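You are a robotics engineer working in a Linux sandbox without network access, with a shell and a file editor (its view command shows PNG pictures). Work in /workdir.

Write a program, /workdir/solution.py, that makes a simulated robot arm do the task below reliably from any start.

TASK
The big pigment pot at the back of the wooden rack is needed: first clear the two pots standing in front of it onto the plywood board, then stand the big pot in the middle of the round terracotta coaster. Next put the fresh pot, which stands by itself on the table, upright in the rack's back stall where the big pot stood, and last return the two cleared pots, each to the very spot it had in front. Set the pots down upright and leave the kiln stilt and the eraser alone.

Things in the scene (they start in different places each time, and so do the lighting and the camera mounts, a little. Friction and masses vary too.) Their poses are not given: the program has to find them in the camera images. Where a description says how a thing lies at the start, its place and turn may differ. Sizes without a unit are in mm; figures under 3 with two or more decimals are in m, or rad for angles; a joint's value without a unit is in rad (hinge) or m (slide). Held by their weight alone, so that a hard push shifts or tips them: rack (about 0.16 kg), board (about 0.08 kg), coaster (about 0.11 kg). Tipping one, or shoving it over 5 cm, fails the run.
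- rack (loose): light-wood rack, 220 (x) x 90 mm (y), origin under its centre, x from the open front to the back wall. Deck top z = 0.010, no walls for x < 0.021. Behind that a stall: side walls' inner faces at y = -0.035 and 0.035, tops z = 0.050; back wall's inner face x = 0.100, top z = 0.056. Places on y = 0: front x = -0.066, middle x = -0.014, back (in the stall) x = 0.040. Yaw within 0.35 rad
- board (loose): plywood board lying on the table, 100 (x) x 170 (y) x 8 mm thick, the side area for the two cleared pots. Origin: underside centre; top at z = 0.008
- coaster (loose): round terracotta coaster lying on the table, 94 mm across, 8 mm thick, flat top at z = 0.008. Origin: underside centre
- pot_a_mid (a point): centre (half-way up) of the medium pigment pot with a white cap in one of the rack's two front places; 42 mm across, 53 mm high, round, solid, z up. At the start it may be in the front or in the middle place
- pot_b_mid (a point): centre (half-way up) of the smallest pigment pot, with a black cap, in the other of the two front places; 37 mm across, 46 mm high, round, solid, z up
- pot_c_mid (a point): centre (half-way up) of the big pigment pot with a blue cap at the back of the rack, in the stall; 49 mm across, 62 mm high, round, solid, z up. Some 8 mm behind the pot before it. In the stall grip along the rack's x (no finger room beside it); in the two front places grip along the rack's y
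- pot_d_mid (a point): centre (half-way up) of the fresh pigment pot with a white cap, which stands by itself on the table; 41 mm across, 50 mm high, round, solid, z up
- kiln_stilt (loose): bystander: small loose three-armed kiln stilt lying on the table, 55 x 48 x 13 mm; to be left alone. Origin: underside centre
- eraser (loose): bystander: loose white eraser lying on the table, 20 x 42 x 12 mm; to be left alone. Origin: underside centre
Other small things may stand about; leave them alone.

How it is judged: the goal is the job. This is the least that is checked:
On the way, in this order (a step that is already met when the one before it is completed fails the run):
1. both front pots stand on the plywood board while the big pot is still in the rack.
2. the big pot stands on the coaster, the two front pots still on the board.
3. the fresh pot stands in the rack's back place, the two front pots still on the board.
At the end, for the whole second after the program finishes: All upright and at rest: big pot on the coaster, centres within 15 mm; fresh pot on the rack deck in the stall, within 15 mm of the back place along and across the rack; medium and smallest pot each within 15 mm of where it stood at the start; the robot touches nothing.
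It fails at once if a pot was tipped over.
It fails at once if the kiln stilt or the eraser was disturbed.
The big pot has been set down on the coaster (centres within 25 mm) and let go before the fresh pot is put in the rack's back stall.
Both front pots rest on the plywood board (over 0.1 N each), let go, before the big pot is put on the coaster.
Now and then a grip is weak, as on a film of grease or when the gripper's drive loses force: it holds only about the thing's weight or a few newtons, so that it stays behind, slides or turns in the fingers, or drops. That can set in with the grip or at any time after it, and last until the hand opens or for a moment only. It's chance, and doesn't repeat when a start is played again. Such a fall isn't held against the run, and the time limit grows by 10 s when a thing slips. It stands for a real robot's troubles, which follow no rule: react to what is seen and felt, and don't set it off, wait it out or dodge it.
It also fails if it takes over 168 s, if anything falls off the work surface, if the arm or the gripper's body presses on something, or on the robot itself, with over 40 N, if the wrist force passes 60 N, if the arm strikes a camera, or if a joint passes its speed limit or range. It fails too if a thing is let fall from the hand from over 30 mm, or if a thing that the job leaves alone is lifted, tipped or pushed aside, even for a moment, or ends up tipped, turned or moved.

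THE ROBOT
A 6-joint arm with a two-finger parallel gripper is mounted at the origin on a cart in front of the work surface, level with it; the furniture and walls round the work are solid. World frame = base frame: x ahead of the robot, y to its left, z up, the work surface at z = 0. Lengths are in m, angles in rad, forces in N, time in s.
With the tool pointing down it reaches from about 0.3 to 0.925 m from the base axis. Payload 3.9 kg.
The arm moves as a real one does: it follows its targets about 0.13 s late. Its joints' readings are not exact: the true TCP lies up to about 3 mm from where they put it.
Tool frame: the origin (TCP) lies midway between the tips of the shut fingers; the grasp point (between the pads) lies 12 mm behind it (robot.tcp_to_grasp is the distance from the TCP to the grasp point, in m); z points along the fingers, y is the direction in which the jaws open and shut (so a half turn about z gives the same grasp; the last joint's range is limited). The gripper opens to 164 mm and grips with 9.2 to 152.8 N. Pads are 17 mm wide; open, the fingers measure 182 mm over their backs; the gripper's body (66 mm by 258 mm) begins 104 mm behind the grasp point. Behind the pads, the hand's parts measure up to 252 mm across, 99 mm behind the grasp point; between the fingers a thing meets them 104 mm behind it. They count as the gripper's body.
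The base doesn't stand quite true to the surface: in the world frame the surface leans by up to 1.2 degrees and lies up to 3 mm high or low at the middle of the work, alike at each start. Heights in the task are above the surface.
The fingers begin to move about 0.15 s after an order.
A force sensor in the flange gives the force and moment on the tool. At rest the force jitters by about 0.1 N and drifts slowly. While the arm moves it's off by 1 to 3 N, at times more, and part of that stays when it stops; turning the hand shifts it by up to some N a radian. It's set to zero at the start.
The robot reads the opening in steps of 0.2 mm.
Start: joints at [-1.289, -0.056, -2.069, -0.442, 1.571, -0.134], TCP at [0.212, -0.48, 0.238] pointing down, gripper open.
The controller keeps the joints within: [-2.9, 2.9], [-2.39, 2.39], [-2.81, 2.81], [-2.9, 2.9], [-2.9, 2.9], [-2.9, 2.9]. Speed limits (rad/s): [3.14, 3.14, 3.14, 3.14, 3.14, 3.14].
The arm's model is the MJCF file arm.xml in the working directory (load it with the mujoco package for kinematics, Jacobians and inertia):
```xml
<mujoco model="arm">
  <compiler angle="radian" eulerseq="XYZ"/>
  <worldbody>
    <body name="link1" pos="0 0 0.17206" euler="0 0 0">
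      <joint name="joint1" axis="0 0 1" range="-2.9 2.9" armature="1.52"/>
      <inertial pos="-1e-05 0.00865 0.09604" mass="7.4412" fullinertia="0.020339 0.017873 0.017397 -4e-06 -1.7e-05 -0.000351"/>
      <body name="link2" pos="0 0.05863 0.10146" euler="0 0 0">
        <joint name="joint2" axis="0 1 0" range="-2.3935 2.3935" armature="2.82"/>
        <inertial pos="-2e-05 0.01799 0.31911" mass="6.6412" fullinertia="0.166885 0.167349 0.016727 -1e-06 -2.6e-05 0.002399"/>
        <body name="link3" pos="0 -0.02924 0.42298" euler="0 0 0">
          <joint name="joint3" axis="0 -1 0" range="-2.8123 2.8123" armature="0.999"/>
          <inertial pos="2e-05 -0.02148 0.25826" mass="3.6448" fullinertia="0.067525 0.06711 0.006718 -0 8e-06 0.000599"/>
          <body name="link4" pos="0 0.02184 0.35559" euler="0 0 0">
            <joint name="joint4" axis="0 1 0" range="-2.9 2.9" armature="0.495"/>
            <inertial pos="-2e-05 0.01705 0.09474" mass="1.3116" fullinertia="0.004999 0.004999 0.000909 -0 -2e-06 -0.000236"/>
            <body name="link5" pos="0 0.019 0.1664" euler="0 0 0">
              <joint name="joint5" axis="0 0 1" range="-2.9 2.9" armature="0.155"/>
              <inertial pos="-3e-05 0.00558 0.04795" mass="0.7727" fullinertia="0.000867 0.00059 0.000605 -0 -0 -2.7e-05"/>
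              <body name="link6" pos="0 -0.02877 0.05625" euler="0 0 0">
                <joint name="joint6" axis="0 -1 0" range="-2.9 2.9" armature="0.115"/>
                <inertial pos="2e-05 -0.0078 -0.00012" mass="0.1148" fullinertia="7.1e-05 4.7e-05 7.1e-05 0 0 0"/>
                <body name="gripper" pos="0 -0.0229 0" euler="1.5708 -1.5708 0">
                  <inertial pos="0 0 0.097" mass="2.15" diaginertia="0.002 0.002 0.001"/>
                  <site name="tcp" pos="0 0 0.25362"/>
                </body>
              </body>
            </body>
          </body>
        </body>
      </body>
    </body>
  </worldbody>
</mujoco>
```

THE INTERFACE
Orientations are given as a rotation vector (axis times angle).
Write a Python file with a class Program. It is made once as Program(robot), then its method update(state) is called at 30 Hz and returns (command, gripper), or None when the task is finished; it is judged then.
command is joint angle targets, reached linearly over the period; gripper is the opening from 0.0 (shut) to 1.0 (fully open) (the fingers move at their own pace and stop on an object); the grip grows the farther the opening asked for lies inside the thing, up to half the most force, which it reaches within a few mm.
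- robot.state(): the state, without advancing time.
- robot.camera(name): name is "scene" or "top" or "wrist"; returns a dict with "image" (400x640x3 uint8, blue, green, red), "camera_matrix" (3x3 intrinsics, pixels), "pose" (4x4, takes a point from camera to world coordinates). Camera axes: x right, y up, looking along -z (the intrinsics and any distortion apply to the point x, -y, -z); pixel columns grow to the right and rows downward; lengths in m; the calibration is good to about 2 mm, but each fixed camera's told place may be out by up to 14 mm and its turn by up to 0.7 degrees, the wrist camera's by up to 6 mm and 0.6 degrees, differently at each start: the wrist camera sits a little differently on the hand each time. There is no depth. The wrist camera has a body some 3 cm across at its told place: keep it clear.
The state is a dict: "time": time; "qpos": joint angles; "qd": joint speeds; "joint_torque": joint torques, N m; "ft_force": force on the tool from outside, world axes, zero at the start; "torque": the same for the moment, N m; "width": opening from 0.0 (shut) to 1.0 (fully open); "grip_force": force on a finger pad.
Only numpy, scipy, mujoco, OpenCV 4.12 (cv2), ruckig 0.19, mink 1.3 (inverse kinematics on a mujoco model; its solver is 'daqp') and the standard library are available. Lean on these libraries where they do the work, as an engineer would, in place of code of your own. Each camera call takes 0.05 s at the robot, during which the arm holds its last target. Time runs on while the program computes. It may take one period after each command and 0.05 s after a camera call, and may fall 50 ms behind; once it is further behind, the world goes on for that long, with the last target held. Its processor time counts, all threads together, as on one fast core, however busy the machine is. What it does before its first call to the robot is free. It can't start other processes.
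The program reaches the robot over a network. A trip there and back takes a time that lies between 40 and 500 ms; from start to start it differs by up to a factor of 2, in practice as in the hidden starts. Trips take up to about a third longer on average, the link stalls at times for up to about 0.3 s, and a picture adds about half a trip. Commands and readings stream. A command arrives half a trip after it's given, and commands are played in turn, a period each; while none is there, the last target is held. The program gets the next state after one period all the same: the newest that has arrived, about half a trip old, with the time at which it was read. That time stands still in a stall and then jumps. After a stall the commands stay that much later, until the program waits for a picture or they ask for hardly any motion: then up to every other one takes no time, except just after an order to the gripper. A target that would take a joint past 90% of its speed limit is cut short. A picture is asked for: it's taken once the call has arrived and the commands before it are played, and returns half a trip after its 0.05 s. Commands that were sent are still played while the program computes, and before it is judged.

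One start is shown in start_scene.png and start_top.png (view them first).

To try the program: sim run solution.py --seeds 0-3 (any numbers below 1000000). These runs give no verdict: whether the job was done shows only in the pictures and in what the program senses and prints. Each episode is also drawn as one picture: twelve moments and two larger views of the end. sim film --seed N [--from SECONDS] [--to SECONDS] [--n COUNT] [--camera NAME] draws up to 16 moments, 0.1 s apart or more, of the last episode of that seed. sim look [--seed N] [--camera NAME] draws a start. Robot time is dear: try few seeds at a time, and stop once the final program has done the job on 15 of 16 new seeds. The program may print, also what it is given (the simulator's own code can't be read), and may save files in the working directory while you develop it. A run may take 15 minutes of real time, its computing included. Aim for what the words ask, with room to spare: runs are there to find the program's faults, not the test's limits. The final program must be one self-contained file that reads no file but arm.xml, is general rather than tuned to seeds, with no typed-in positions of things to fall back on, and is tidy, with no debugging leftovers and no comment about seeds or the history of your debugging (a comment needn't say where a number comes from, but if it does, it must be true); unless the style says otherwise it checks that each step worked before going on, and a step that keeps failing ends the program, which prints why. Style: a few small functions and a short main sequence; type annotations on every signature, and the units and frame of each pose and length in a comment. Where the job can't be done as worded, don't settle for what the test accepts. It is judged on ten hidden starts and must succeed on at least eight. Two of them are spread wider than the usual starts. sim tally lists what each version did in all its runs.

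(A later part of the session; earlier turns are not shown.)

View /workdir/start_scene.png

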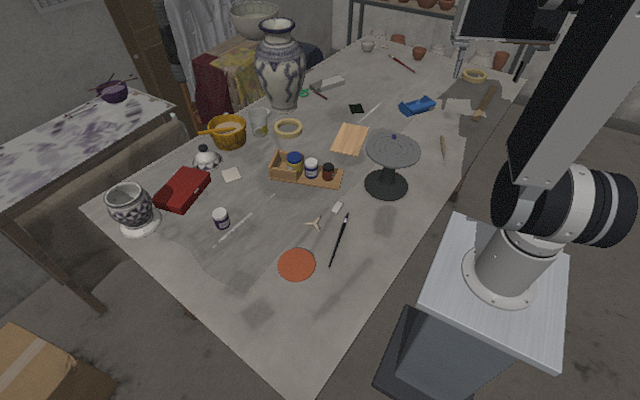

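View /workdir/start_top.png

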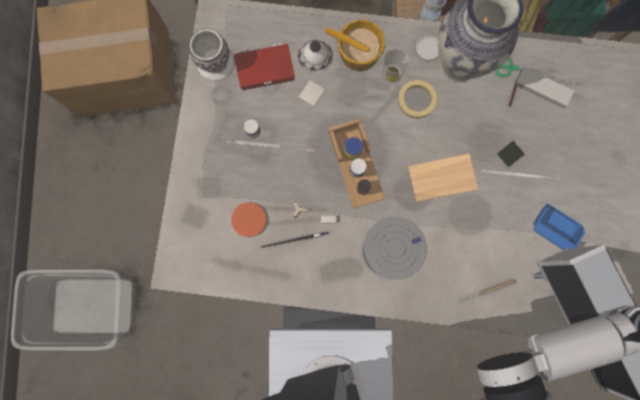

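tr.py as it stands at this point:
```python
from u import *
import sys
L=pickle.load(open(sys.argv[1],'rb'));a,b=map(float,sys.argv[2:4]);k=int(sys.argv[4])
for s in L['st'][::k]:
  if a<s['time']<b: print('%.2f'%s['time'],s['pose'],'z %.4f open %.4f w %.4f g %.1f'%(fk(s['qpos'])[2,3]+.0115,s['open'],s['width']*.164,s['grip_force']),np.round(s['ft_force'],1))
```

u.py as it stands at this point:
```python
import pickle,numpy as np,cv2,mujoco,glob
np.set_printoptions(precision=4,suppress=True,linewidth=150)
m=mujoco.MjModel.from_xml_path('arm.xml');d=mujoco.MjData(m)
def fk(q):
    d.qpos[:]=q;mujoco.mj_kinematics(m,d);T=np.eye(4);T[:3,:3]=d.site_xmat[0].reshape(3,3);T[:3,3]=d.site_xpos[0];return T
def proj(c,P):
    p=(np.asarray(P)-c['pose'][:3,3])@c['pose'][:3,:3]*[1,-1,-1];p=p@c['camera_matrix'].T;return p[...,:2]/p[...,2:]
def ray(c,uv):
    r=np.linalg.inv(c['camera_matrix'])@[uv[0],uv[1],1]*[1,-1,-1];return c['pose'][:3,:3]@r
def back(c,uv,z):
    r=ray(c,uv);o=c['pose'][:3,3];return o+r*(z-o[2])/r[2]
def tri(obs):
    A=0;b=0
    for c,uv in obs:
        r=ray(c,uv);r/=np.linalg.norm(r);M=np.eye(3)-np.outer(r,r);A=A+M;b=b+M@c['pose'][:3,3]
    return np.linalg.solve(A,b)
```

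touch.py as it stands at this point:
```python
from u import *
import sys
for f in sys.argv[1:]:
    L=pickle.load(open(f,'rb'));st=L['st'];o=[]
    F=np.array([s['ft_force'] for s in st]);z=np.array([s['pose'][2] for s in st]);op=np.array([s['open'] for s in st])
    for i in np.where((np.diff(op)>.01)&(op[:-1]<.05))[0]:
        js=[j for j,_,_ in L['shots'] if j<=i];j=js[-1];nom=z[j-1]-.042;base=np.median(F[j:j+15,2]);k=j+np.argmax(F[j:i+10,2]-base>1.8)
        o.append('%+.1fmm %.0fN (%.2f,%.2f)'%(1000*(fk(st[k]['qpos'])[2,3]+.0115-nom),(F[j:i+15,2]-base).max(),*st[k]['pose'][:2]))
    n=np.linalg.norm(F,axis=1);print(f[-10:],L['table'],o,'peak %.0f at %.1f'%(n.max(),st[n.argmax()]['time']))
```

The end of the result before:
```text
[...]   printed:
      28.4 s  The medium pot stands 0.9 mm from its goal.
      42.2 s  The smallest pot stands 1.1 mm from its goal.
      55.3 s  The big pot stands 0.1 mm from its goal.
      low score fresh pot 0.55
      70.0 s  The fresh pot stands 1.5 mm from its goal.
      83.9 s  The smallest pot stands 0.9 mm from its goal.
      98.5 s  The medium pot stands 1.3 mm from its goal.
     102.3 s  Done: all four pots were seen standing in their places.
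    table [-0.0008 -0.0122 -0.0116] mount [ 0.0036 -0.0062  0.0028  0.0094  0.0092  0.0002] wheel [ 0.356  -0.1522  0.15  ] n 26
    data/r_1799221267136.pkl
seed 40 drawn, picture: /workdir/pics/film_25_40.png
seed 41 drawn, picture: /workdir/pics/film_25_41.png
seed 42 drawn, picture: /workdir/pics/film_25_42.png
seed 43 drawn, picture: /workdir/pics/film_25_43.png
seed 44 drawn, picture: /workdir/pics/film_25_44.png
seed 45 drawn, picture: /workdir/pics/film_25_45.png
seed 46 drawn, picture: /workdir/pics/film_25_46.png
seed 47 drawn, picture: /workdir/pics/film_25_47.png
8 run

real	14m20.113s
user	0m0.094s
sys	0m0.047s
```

```bash
cd /workdir; python tr.py data/r_1799220902263.pkl 48 49.6 3; echo; python tr.py data/r_1799221204084.pkl 46.3 47.8 3; echo;  python tr.py data/r_1799221291256.pkl 47.7 54 3; python -c "
from u import *
o=[]
for f,ks in (('r_1799221291256',(18,19,20,21,22)),('r_1799221267136',(23,24,25,26,27)),('r_1799220859136',(23,24,25,26,27))):
  sh=pickle.load(open('data/'+f+'.pkl','rb'))['shots']
  o.append(np.hstack([cv2.resize(sh[k][2]['image'][130:260,250:440],None,fx=2,fy=2,interpolation=cv2.INTER_CUBIC) for k in ks]))
cv2.imwrite('m.png',np.vstack(o))
"; python touch.py $(ls data/r_* | tail -8)
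```

View /workdir/m.png

```text
48.03 [ 0.6649 -0.0405  0.0464 -1.4585  0.    ] z 0.0470 open 0.0650 w 0.0650 g 0.0 [ 0.5 -0.6 -0.1]
48.14 [ 0.6649 -0.0405  0.0464 -1.4585  0.    ] z 0.0469 open 0.0410 w 0.0650 g 0.0 [ 0.5 -0.3  0.2]
48.23 [ 0.6649 -0.0405  0.0464 -1.4585  0.    ] z 0.0468 open 0.0410 w 0.0650 g 0.0 [ 0.5 -0.3  0.1]
48.34 [ 0.6649 -0.0405  0.0464 -1.4585  0.    ] z 0.0467 open 0.0410 w 0.0650 g 0.0 [ 0.8 -0.4 -0.3]
48.44 [ 0.6649 -0.0405  0.0464 -1.4585  0.    ] z 0.0466 open 0.0410 w 0.0568 g 0.0 [ 0.3 -0.7  0. ]
48.54 [ 0.6649 -0.0405  0.0464 -1.4585  0.    ] z 0.0465 open 0.0410 w 0.0465 g 76.4 [ 0.2 -0.6  0.8]
48.64 [ 0.6649 -0.0405  0.0464 -1.4585  0.    ] z 0.0465 open 0.0410 w 0.0465 g 76.4 [ 0.2 -0.6  0.4]
48.92 [ 0.6649 -0.0405  0.0464 -1.4585  0.    ] z 0.0464 open 0.0650 w 0.0473 g 2.9 [ 0.5 -0.8  0.1]
49.01 [ 0.6649 -0.0405  0.0464 -1.4585  0.    ] z 0.0464 open 0.0650 w 0.0473 g 2.9 [ 0.7 -0.4  0.1]
49.11 [ 0.6649 -0.0405  0.0464 -1.4585  0.    ] z 0.0464 open 0.0650 w 0.0473 g 2.9 [ 0.9 -0.4  0.2]
49.22 [ 0.6649 -0.0405  0.0464 -1.4585  0.    ] z 0.0464 open 0.0650 w 0.0524 g 0.0 [ 0.2 -0.7  0. ]
49.23 [ 0.6649 -0.0405  0.0464 -1.4585  0.    ] z 0.0464 open 0.0650 w 0.0533 g 0.0 [ 0.3 -0.6  0.1]
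49.40 [ 0.6649 -0.0405  0.0464 -1.4585  0.    ] z 0.0463 open 0.0650 w 0.0646 g 0.0 [ 0.3 -0.4 -0.1]
49.51 [ 0.6649 -0.0405  0.0464 -1.4585  0.    ] z 0.0463 open 0.0650 w 0.0650 g 0.0 [ 1.  -0.3 -0.2]

46.33 [ 0.6711 -0.0389  0.0465 -1.3712  0.    ] z 0.0470 open 0.0650 w 0.0650 g 0.0 [ 0.1 -0.2  0.5]
46.42 [ 0.6711 -0.0389  0.0465 -1.3712  0.    ] z 0.0470 open 0.0410 w 0.0650 g 0.0 [-0.1 -0.7  0.3]
46.52 [ 0.6711 -0.0389  0.0465 -1.3712  0.    ] z 0.0469 open 0.0410 w 0.0650 g 0.0 [ 0.1 -0.7  0.6]
46.62 [ 0.6711 -0.0389  0.0465 -1.3712  0.    ] z 0.0467 open 0.0410 w 0.0648 g 0.0 [-0.  -0.7  0.4]
46.73 [ 0.6711 -0.0389  0.0465 -1.3712  0.    ] z 0.0466 open 0.0410 w 0.0535 g 0.0 [-0.  -0.5  0.4]
46.83 [ 0.6711 -0.0389  0.0465 -1.3712  0.    ] z 0.0466 open 0.0410 w 0.0463 g 76.3 [-0.  -0.5  0.6]
46.93 [ 0.6711 -0.0389  0.0465 -1.3712  0.    ] z 0.0466 open 0.0410 w 0.0463 g 76.3 [ 0.3 -0.6  1.3]
47.23 [ 0.6711 -0.0389  0.0465 -1.3712  0.    ] z 0.0465 open 0.0650 w 0.0469 g 5.4 [ 0.3 -0.4  0.5]
47.31 [ 0.6711 -0.0389  0.0465 -1.3712  0.    ] z 0.0466 open 0.0650 w 0.0469 g 5.4 [ 0.3 -0.6  0.7]
47.41 [ 0.6711 -0.0389  0.0465 -1.3712  0.    ] z 0.0465 open 0.0650 w 0.0469 g 5.4 [-0.1 -0.3  0.3]
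47.50 [ 0.6711 -0.0389  0.0465 -1.3712  0.    ] z 0.0465 open 0.0650 w 0.0493 g 0.0 [-0.1 -0.8  0.4]
47.62 [ 0.6711 -0.0389  0.0465 -1.3712  0.    ] z 0.0464 open 0.0650 w 0.0623 g 0.0 [-0.2 -0.6  0. ]
47.71 [ 0.6711 -0.0389  0.0465 -1.3712  0.    ] z 0.0464 open 0.0650 w 0.0646 g 0.0 [-0.1 -0.4 -0. ]

47.80 [ 0.6283 -0.1112  0.0475 -1.4774  0.    ] z 0.0695 open 0.0650 w 0.0650 g 0.0 [ 0.1 -0.2 -0.6]
47.89 [ 0.6283 -0.1112  0.0475 -1.4774  0.    ] z 0.0561 open 0.0650 w 0.0650 g 0.0 [ 0.  -0.5 -2.3]
48.00 [ 0.6283 -0.1112  0.0475 -1.4774  0.    ] z 0.0491 open 0.0650 w 0.0650 g 0.0 [ 0.3  0.3 -1.1]
48.11 [ 0.6283 -0.1112  0.0475 -1.4774  0.    ] z 0.0481 open 0.0650 w 0.0650 g 0.0 [ 0.5 -0.2 -0.3]
48.21 [ 0.6283 -0.1112  0.0475 -1.4774  0.    ] z 0.0480 open 0.0410 w 0.0650 g 0.0 [ 0.5 -0.3  0.1]
48.31 [ 0.6283 -0.1112  0.0475 -1.4774  0.    ] z 0.0479 open 0.0410 w 0.0650 g 0.0 [ 0.4 -0.1 -0.3]
48.41 [ 0.6283 -0.1112  0.0475 -1.4774  0.    ] z 0.0477 open 0.0410 w 0.0644 g 0.0 [0.2 0.  0.1]
48.51 [ 0.6283 -0.1112  0.0475 -1.4774  0.    ] z 0.0476 open 0.0410 w 0.0535 g 0.0 [ 0.3 -0.1 -0.1]
48.60 [ 0.6283 -0.1112  0.0475 -1.4774  0.    ] z 0.0476 open 0.0410 w 0.0471 g 76.2 [ 0.3 -0.1  0.6]
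48.70 [ 0.6283 -0.1112  0.0475 -1.4774  0.    ] z 0.0477 open 0.0410 w 0.0471 g 76.2 [0.7 0.3 0.9]
49.01 [ 0.6283 -0.1112  0.0479 -1.4774  0.    ] z 0.0476 open 0.0410 w 0.0471 g 76.2 [-0.3  0.6  1.5]
49.10 [ 0.6283 -0.1112  0.0536 -1.4774  0.    ] z 0.0476 open 0.0410 w 0.0469 g 18.2 [0.7 0.6 0.1]
49.21 [ 0.6283 -0.1112  0.0683 -1.4774  0.    ] z 0.0476 open 0.0410 w 0.0471 g 8.0 [ 1.4 -0.2  0.3]
49.31 [ 0.6283 -0.1112  0.0867 -1.4774  0.    ] z 0.0497 open 0.0410 w 0.0469 g 8.0 [-0.1  0.3 -2.7]
49.41 [ 0.6283 -0.1112  0.1007 -1.4774  0.    ] z 0.0606 open 0.0410 w 0.0467 g 8.0 [-0.1 -0.1 -2.2]
49.50 [ 0.6283 -0.1112  0.1055 -1.4774  0.    ] z 0.0759 open 0.0410 w 0.0452 g 7.9 [ 0.9 -0.5 -0.4]
49.61 [ 0.6283 -0.1112  0.1058 -1.4774  0.    ] z 0.0931 open 0.0410 w 0.0417 g 0.0 [ 0.4 -0.3  0.9]
49.70 [ 0.6283 -0.1112  0.1058 -1.4774  0.    ] z 0.1017 open 0.0410 w 0.0411 g 0.0 [0.4 0.3 1.3]
49.81 [ 0.6283 -0.1112  0.1058 -1.4774  0.    ] z 0.1046 open 0.0410 w 0.0409 g 0.0 [ 0.8 -0.4 -0.2]
50.10 [ 0.6283 -0.1112  0.1062 -1.4774  0.    ] z 0.1054 open 0.0650 w 0.0409 g 0.0 [ 0.5  0.  -0.2]
50.21 [ 0.6283 -0.1112  0.1114 -1.4774  0.    ] z 0.1055 open 0.0650 w 0.0409 g 0.0 [ 0.5 -0.2 -0.4]
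50.30 [ 0.6283 -0.1112  0.1202 -1.4774  0.    ] z 0.1059 open 0.0650 w 0.0409 g 0.0 [ 0.4 -0.4 -1.4]
50.40 [ 0.6283 -0.1112  0.125  -1.4774  0.    ] z 0.1095 open 0.0650 w 0.0502 g 0.0 [ 0.9 -0.2 -1. ]
50.50 [ 0.6283 -0.1112  0.1253 -1.4774  0.    ] z 0.1158 open 0.0650 w 0.0623 g 0.0 [ 0.6  0.  -0.7]
50.60 [ 0.6283 -0.1112  0.1253 -1.4774  0.    ] z 0.1224 open 0.0650 w 0.0646 g 0.0 [ 0.8 -0.2  1. ]
50.69 [ 0.6283 -0.1112  0.1253 -1.4774  0.    ] z 0.1249 open 0.0650 w 0.0650 g 0.0 [ 0.7 -0.4 -0.1]
51.00 [ 0.6283 -0.1116  0.1253 -1.4774  0.    ] z 0.1252 open 0.0650 w 0.0650 g 0.0 [ 0.3  0.4 -0.9]
51.08 [ 0.6283 -0.1147  0.1253 -1.4774  0.    ] z 0.1252 open 0.0650 w 0.0650 g 0.0 [ 0.2  0.1 -0.6]
51.19 [ 0.6283 -0.116   0.1253 -1.4774  0.    ] z 0.1253 open 0.0650 w 0.0650 g 0.0 [ 0.6  0.7 -0.7]
51.30 [ 0.6283 -0.116   0.1253 -1.4774  0.    ] z 0.1258 open 0.0650 w 0.0650 g 0.0 [ 0.1 -0.  -0.2]
51.39 [ 0.6283 -0.116   0.1253 -1.4774  0.    ] z 0.1261 open 0.0650 w 0.0650 g 0.0 [ 0.7 -0.3  0.2]
51.49 [ 0.6283 -0.116   0.1249 -1.4774  0.    ] z 0.1259 open 0.0650 w 0.0650 g 0.0 [0.4 0.4 0.2]
51.59 [ 0.6283 -0.116   0.1192 -1.4774  0.    ] z 0.1257 open 0.0650 w 0.0650 g 0.0 [ 0.3  0.5 -0.2]
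51.68 [ 0.6283 -0.116   0.1042 -1.4774  0.    ] z 0.1253 open 0.0650 w 0.0650 g 0.0 [0.2 0.2 0. ]
51.77 [ 0.6283 -0.116   0.0845 -1.4774  0.    ] z 0.1237 open 0.0650 w 0.0650 g 0.0 [0.3 0.6 1.7]
51.90 [ 0.6283 -0.116   0.0651 -1.4774  0.    ] z 0.1111 open 0.0650 w 0.0650 g 0.0 [ 0.1 -0.   1.2]
51.98 [ 0.6283 -0.116   0.0518 -1.4774  0.    ] z 0.0966 open 0.0650 w 0.0650 g 0.0 [-0.5 -0.2  0.7]
52.09 [ 0.6283 -0.116   0.0477 -1.4774  0.    ] z 0.0757 open 0.0650 w 0.0650 g 0.0 [-0.2 -1.2 -0.5]
52.19 [ 0.6283 -0.116   0.0475 -1.4774  0.    ] z 0.0592 open 0.0650 w 0.0650 g 0.0 [-0.1 -0.5 -1.6]
52.29 [ 0.6283 -0.116   0.0475 -1.4774  0.    ] z 0.0504 open 0.0650 w 0.0650 g 0.0 [ 0.1 -0.1 -2. ]
52.40 [ 0.6283 -0.116   0.0475 -1.4774  0.    ] z 0.0482 open 0.0650 w 0.0650 g 0.0 [ 0.5 -0.4 -0.3]
52.50 [ 0.6283 -0.116   0.0475 -1.4774  0.    ] z 0.0481 open 0.0410 w 0.0650 g 0.0 [ 0.1 -0.4 -0.2]
52.59 [ 0.6283 -0.116   0.0475 -1.4774  0.    ] z 0.0480 open 0.0410 w 0.0650 g 0.0 [ 0.1 -0.  -0.3]
52.68 [ 0.6283 -0.116   0.0475 -1.4774  0.    ] z 0.0479 open 0.0410 w 0.0650 g 0.0 [ 0.4 -0.2 -0.1]
52.78 [ 0.6283 -0.116   0.0475 -1.4774  0.    ] z 0.0477 open 0.0410 w 0.0590 g 0.0 [ 0.  -0.   0.1]
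52.90 [ 0.6283 -0.116   0.0475 -1.4774  0.    ] z 0.0477 open 0.0410 w 0.0463 g 76.3 [0.  0.1 0.8]
52.98 [ 0.6283 -0.116   0.0475 -1.4774  0.    ] z 0.0477 open 0.0410 w 0.0463 g 76.3 [-0.1  0.2  0. ]
53.27 [ 0.6283 -0.116   0.0475 -1.4774  0.    ] z 0.0476 open 0.0650 w 0.0471 g 3.1 [0.6 0.3 0.6]
53.36 [ 0.6283 -0.116   0.0475 -1.4774  0.    ] z 0.0476 open 0.0650 w 0.0471 g 3.1 [ 0.3 -0.1 -0.1]
53.48 [ 0.6283 -0.116   0.0475 -1.4774  0.    ] z 0.0476 open 0.0650 w 0.0471 g 3.1 [0.4 0.2 0.6]
53.57 [ 0.6283 -0.116   0.0475 -1.4774  0.    ] z 0.0475 open 0.0650 w 0.0512 g 0.0 [ 0.1  0.2 -0.2]
53.67 [ 0.6283 -0.116   0.0475 -1.4774  0.    ] z 0.0475 open 0.0650 w 0.0623 g 0.0 [-0.1  0.2  0.3]
53.77 [ 0.6283 -0.116   0.0475 -1.4774  0.    ] z 0.0475 open 0.0650 w 0.0648 g 0.0 [-0.2  0.1 -0.3]
53.88 [ 0.6283 -0.116   0.0476 -1.4774  0.    ] z 0.0475 open 0.0650 w 0.0650 g 0.0 [-0.1 -0.2  0.1]
53.97 [ 0.6283 -0.116   0.0507 -1.4774  0.    ] z 0.0475 open 0.0650 w 0.0650 g 0.0 [ 0.1 -0.2  0.2]
855132.pkl [ 0.0005  0.0014 -0.0089] ['-1.3mm 15N (0.68,0.20)', '-0.9mm 15N (0.69,0.12)', '+3.2mm 13N (0.48,0.19)', '-0.4mm 15N (0.63,-0.02)', '+1.2mm 12N (0.57,-0.04)', '+1.6mm 15N (0.52,-0.05)'] peak 15 at 67.6
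855431.pkl [-0.0001 -0.0101  0.0023] ['+2.7mm 12N (0.54,-0.24)', '+2.1mm 17N (0.55,-0.16)', '-0.5mm 10N (0.68,0.18)', '+2.4mm 14N (0.62,0.05)', '-1.6mm 14N (0.57,0.05)', '-2.3mm 12N (0.52,0.05)'] peak 17 at 38.4
859136.pkl [-0.0009  0.0035 -0.0074] ['+0.3mm 17N (0.53,-0.31)', '+1.0mm 21N (0.54,-0.23)', '+3.2mm 17N (0.49,0.23)', '-0.7mm 18N (0.64,-0.08)', '-0.7mm 14N (0.59,-0.06)', '+0.1mm 20N (0.54,-0.05)'] peak 21 at 40.2
902263.pkl [-0.0001 -0.0066 -0.0059] ['+1.3mm 14N (0.43,0.37)', '+1.3mm 17N (0.44,0.30)', '+42.1mm 1N (0.66,-0.04)', '+1.8mm 19N (0.49,-0.23)', '+0.2mm 11N (0.66,-0.04)', '-1.0mm 13N (0.61,-0.04)', '-1.2mm 17N (0.56,-0.05)'] peak 19 at 60.5
199731.pkl [ 0.0005 -0.0026 -0.0098] ['+2.9mm 18N (0.41,0.36)', '+2.8mm 18N (0.42,0.28)', '+2.2mm 16N (0.57,0.22)', '+0.3mm 16N (0.62,0.04)', '-2.5mm 15N (0.57,0.02)', '-2.9mm 20N (0.52,0.01)'] peak 21 at 98.4
204084.pkl [-0.0006 -0.0044 -0.0127] ['+3.5mm 16N (0.46,0.28)', '+3.1mm 21N (0.46,0.21)', '+42.2mm 1N (0.67,-0.04)', '+2.1mm 4N (0.67,0.17)', '+0.4mm 16N (0.67,-0.04)', '-2.8mm 12N (0.62,-0.05)', '-3.4mm 14N (0.57,-0.06)'] peak 22 at 41.0
267136.pkl [-0.0008 -0.0122 -0.0116] ['+2.2mm 14N (0.43,0.30)', '+1.8mm 19N (0.46,0.23)', '+2.4mm 10N (0.63,0.31)', '+1.3mm 17N (0.68,-0.04)', '-0.3mm 12N (0.63,-0.03)', '-1.8mm 12N (0.58,-0.01)'] peak 19 at 40.5
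291256.pkl [ 0.0001 -0.0055 -0.0071] ['+2.0mm 15N (0.38,0.35)', '+2.0mm 21N (0.39,0.28)', '+42.2mm 3N (0.63,-0.11)', '+42.2mm 1N (0.63,-0.12)', '+1.2mm 14N (0.53,-0.37)', '+0.3mm 17N (0.63,-0.11)', '-1.6mm 18N (0.58,-0.12)', '-1.7mm 19N (0.52,-0.12)'] peak 21 at 42.6
```

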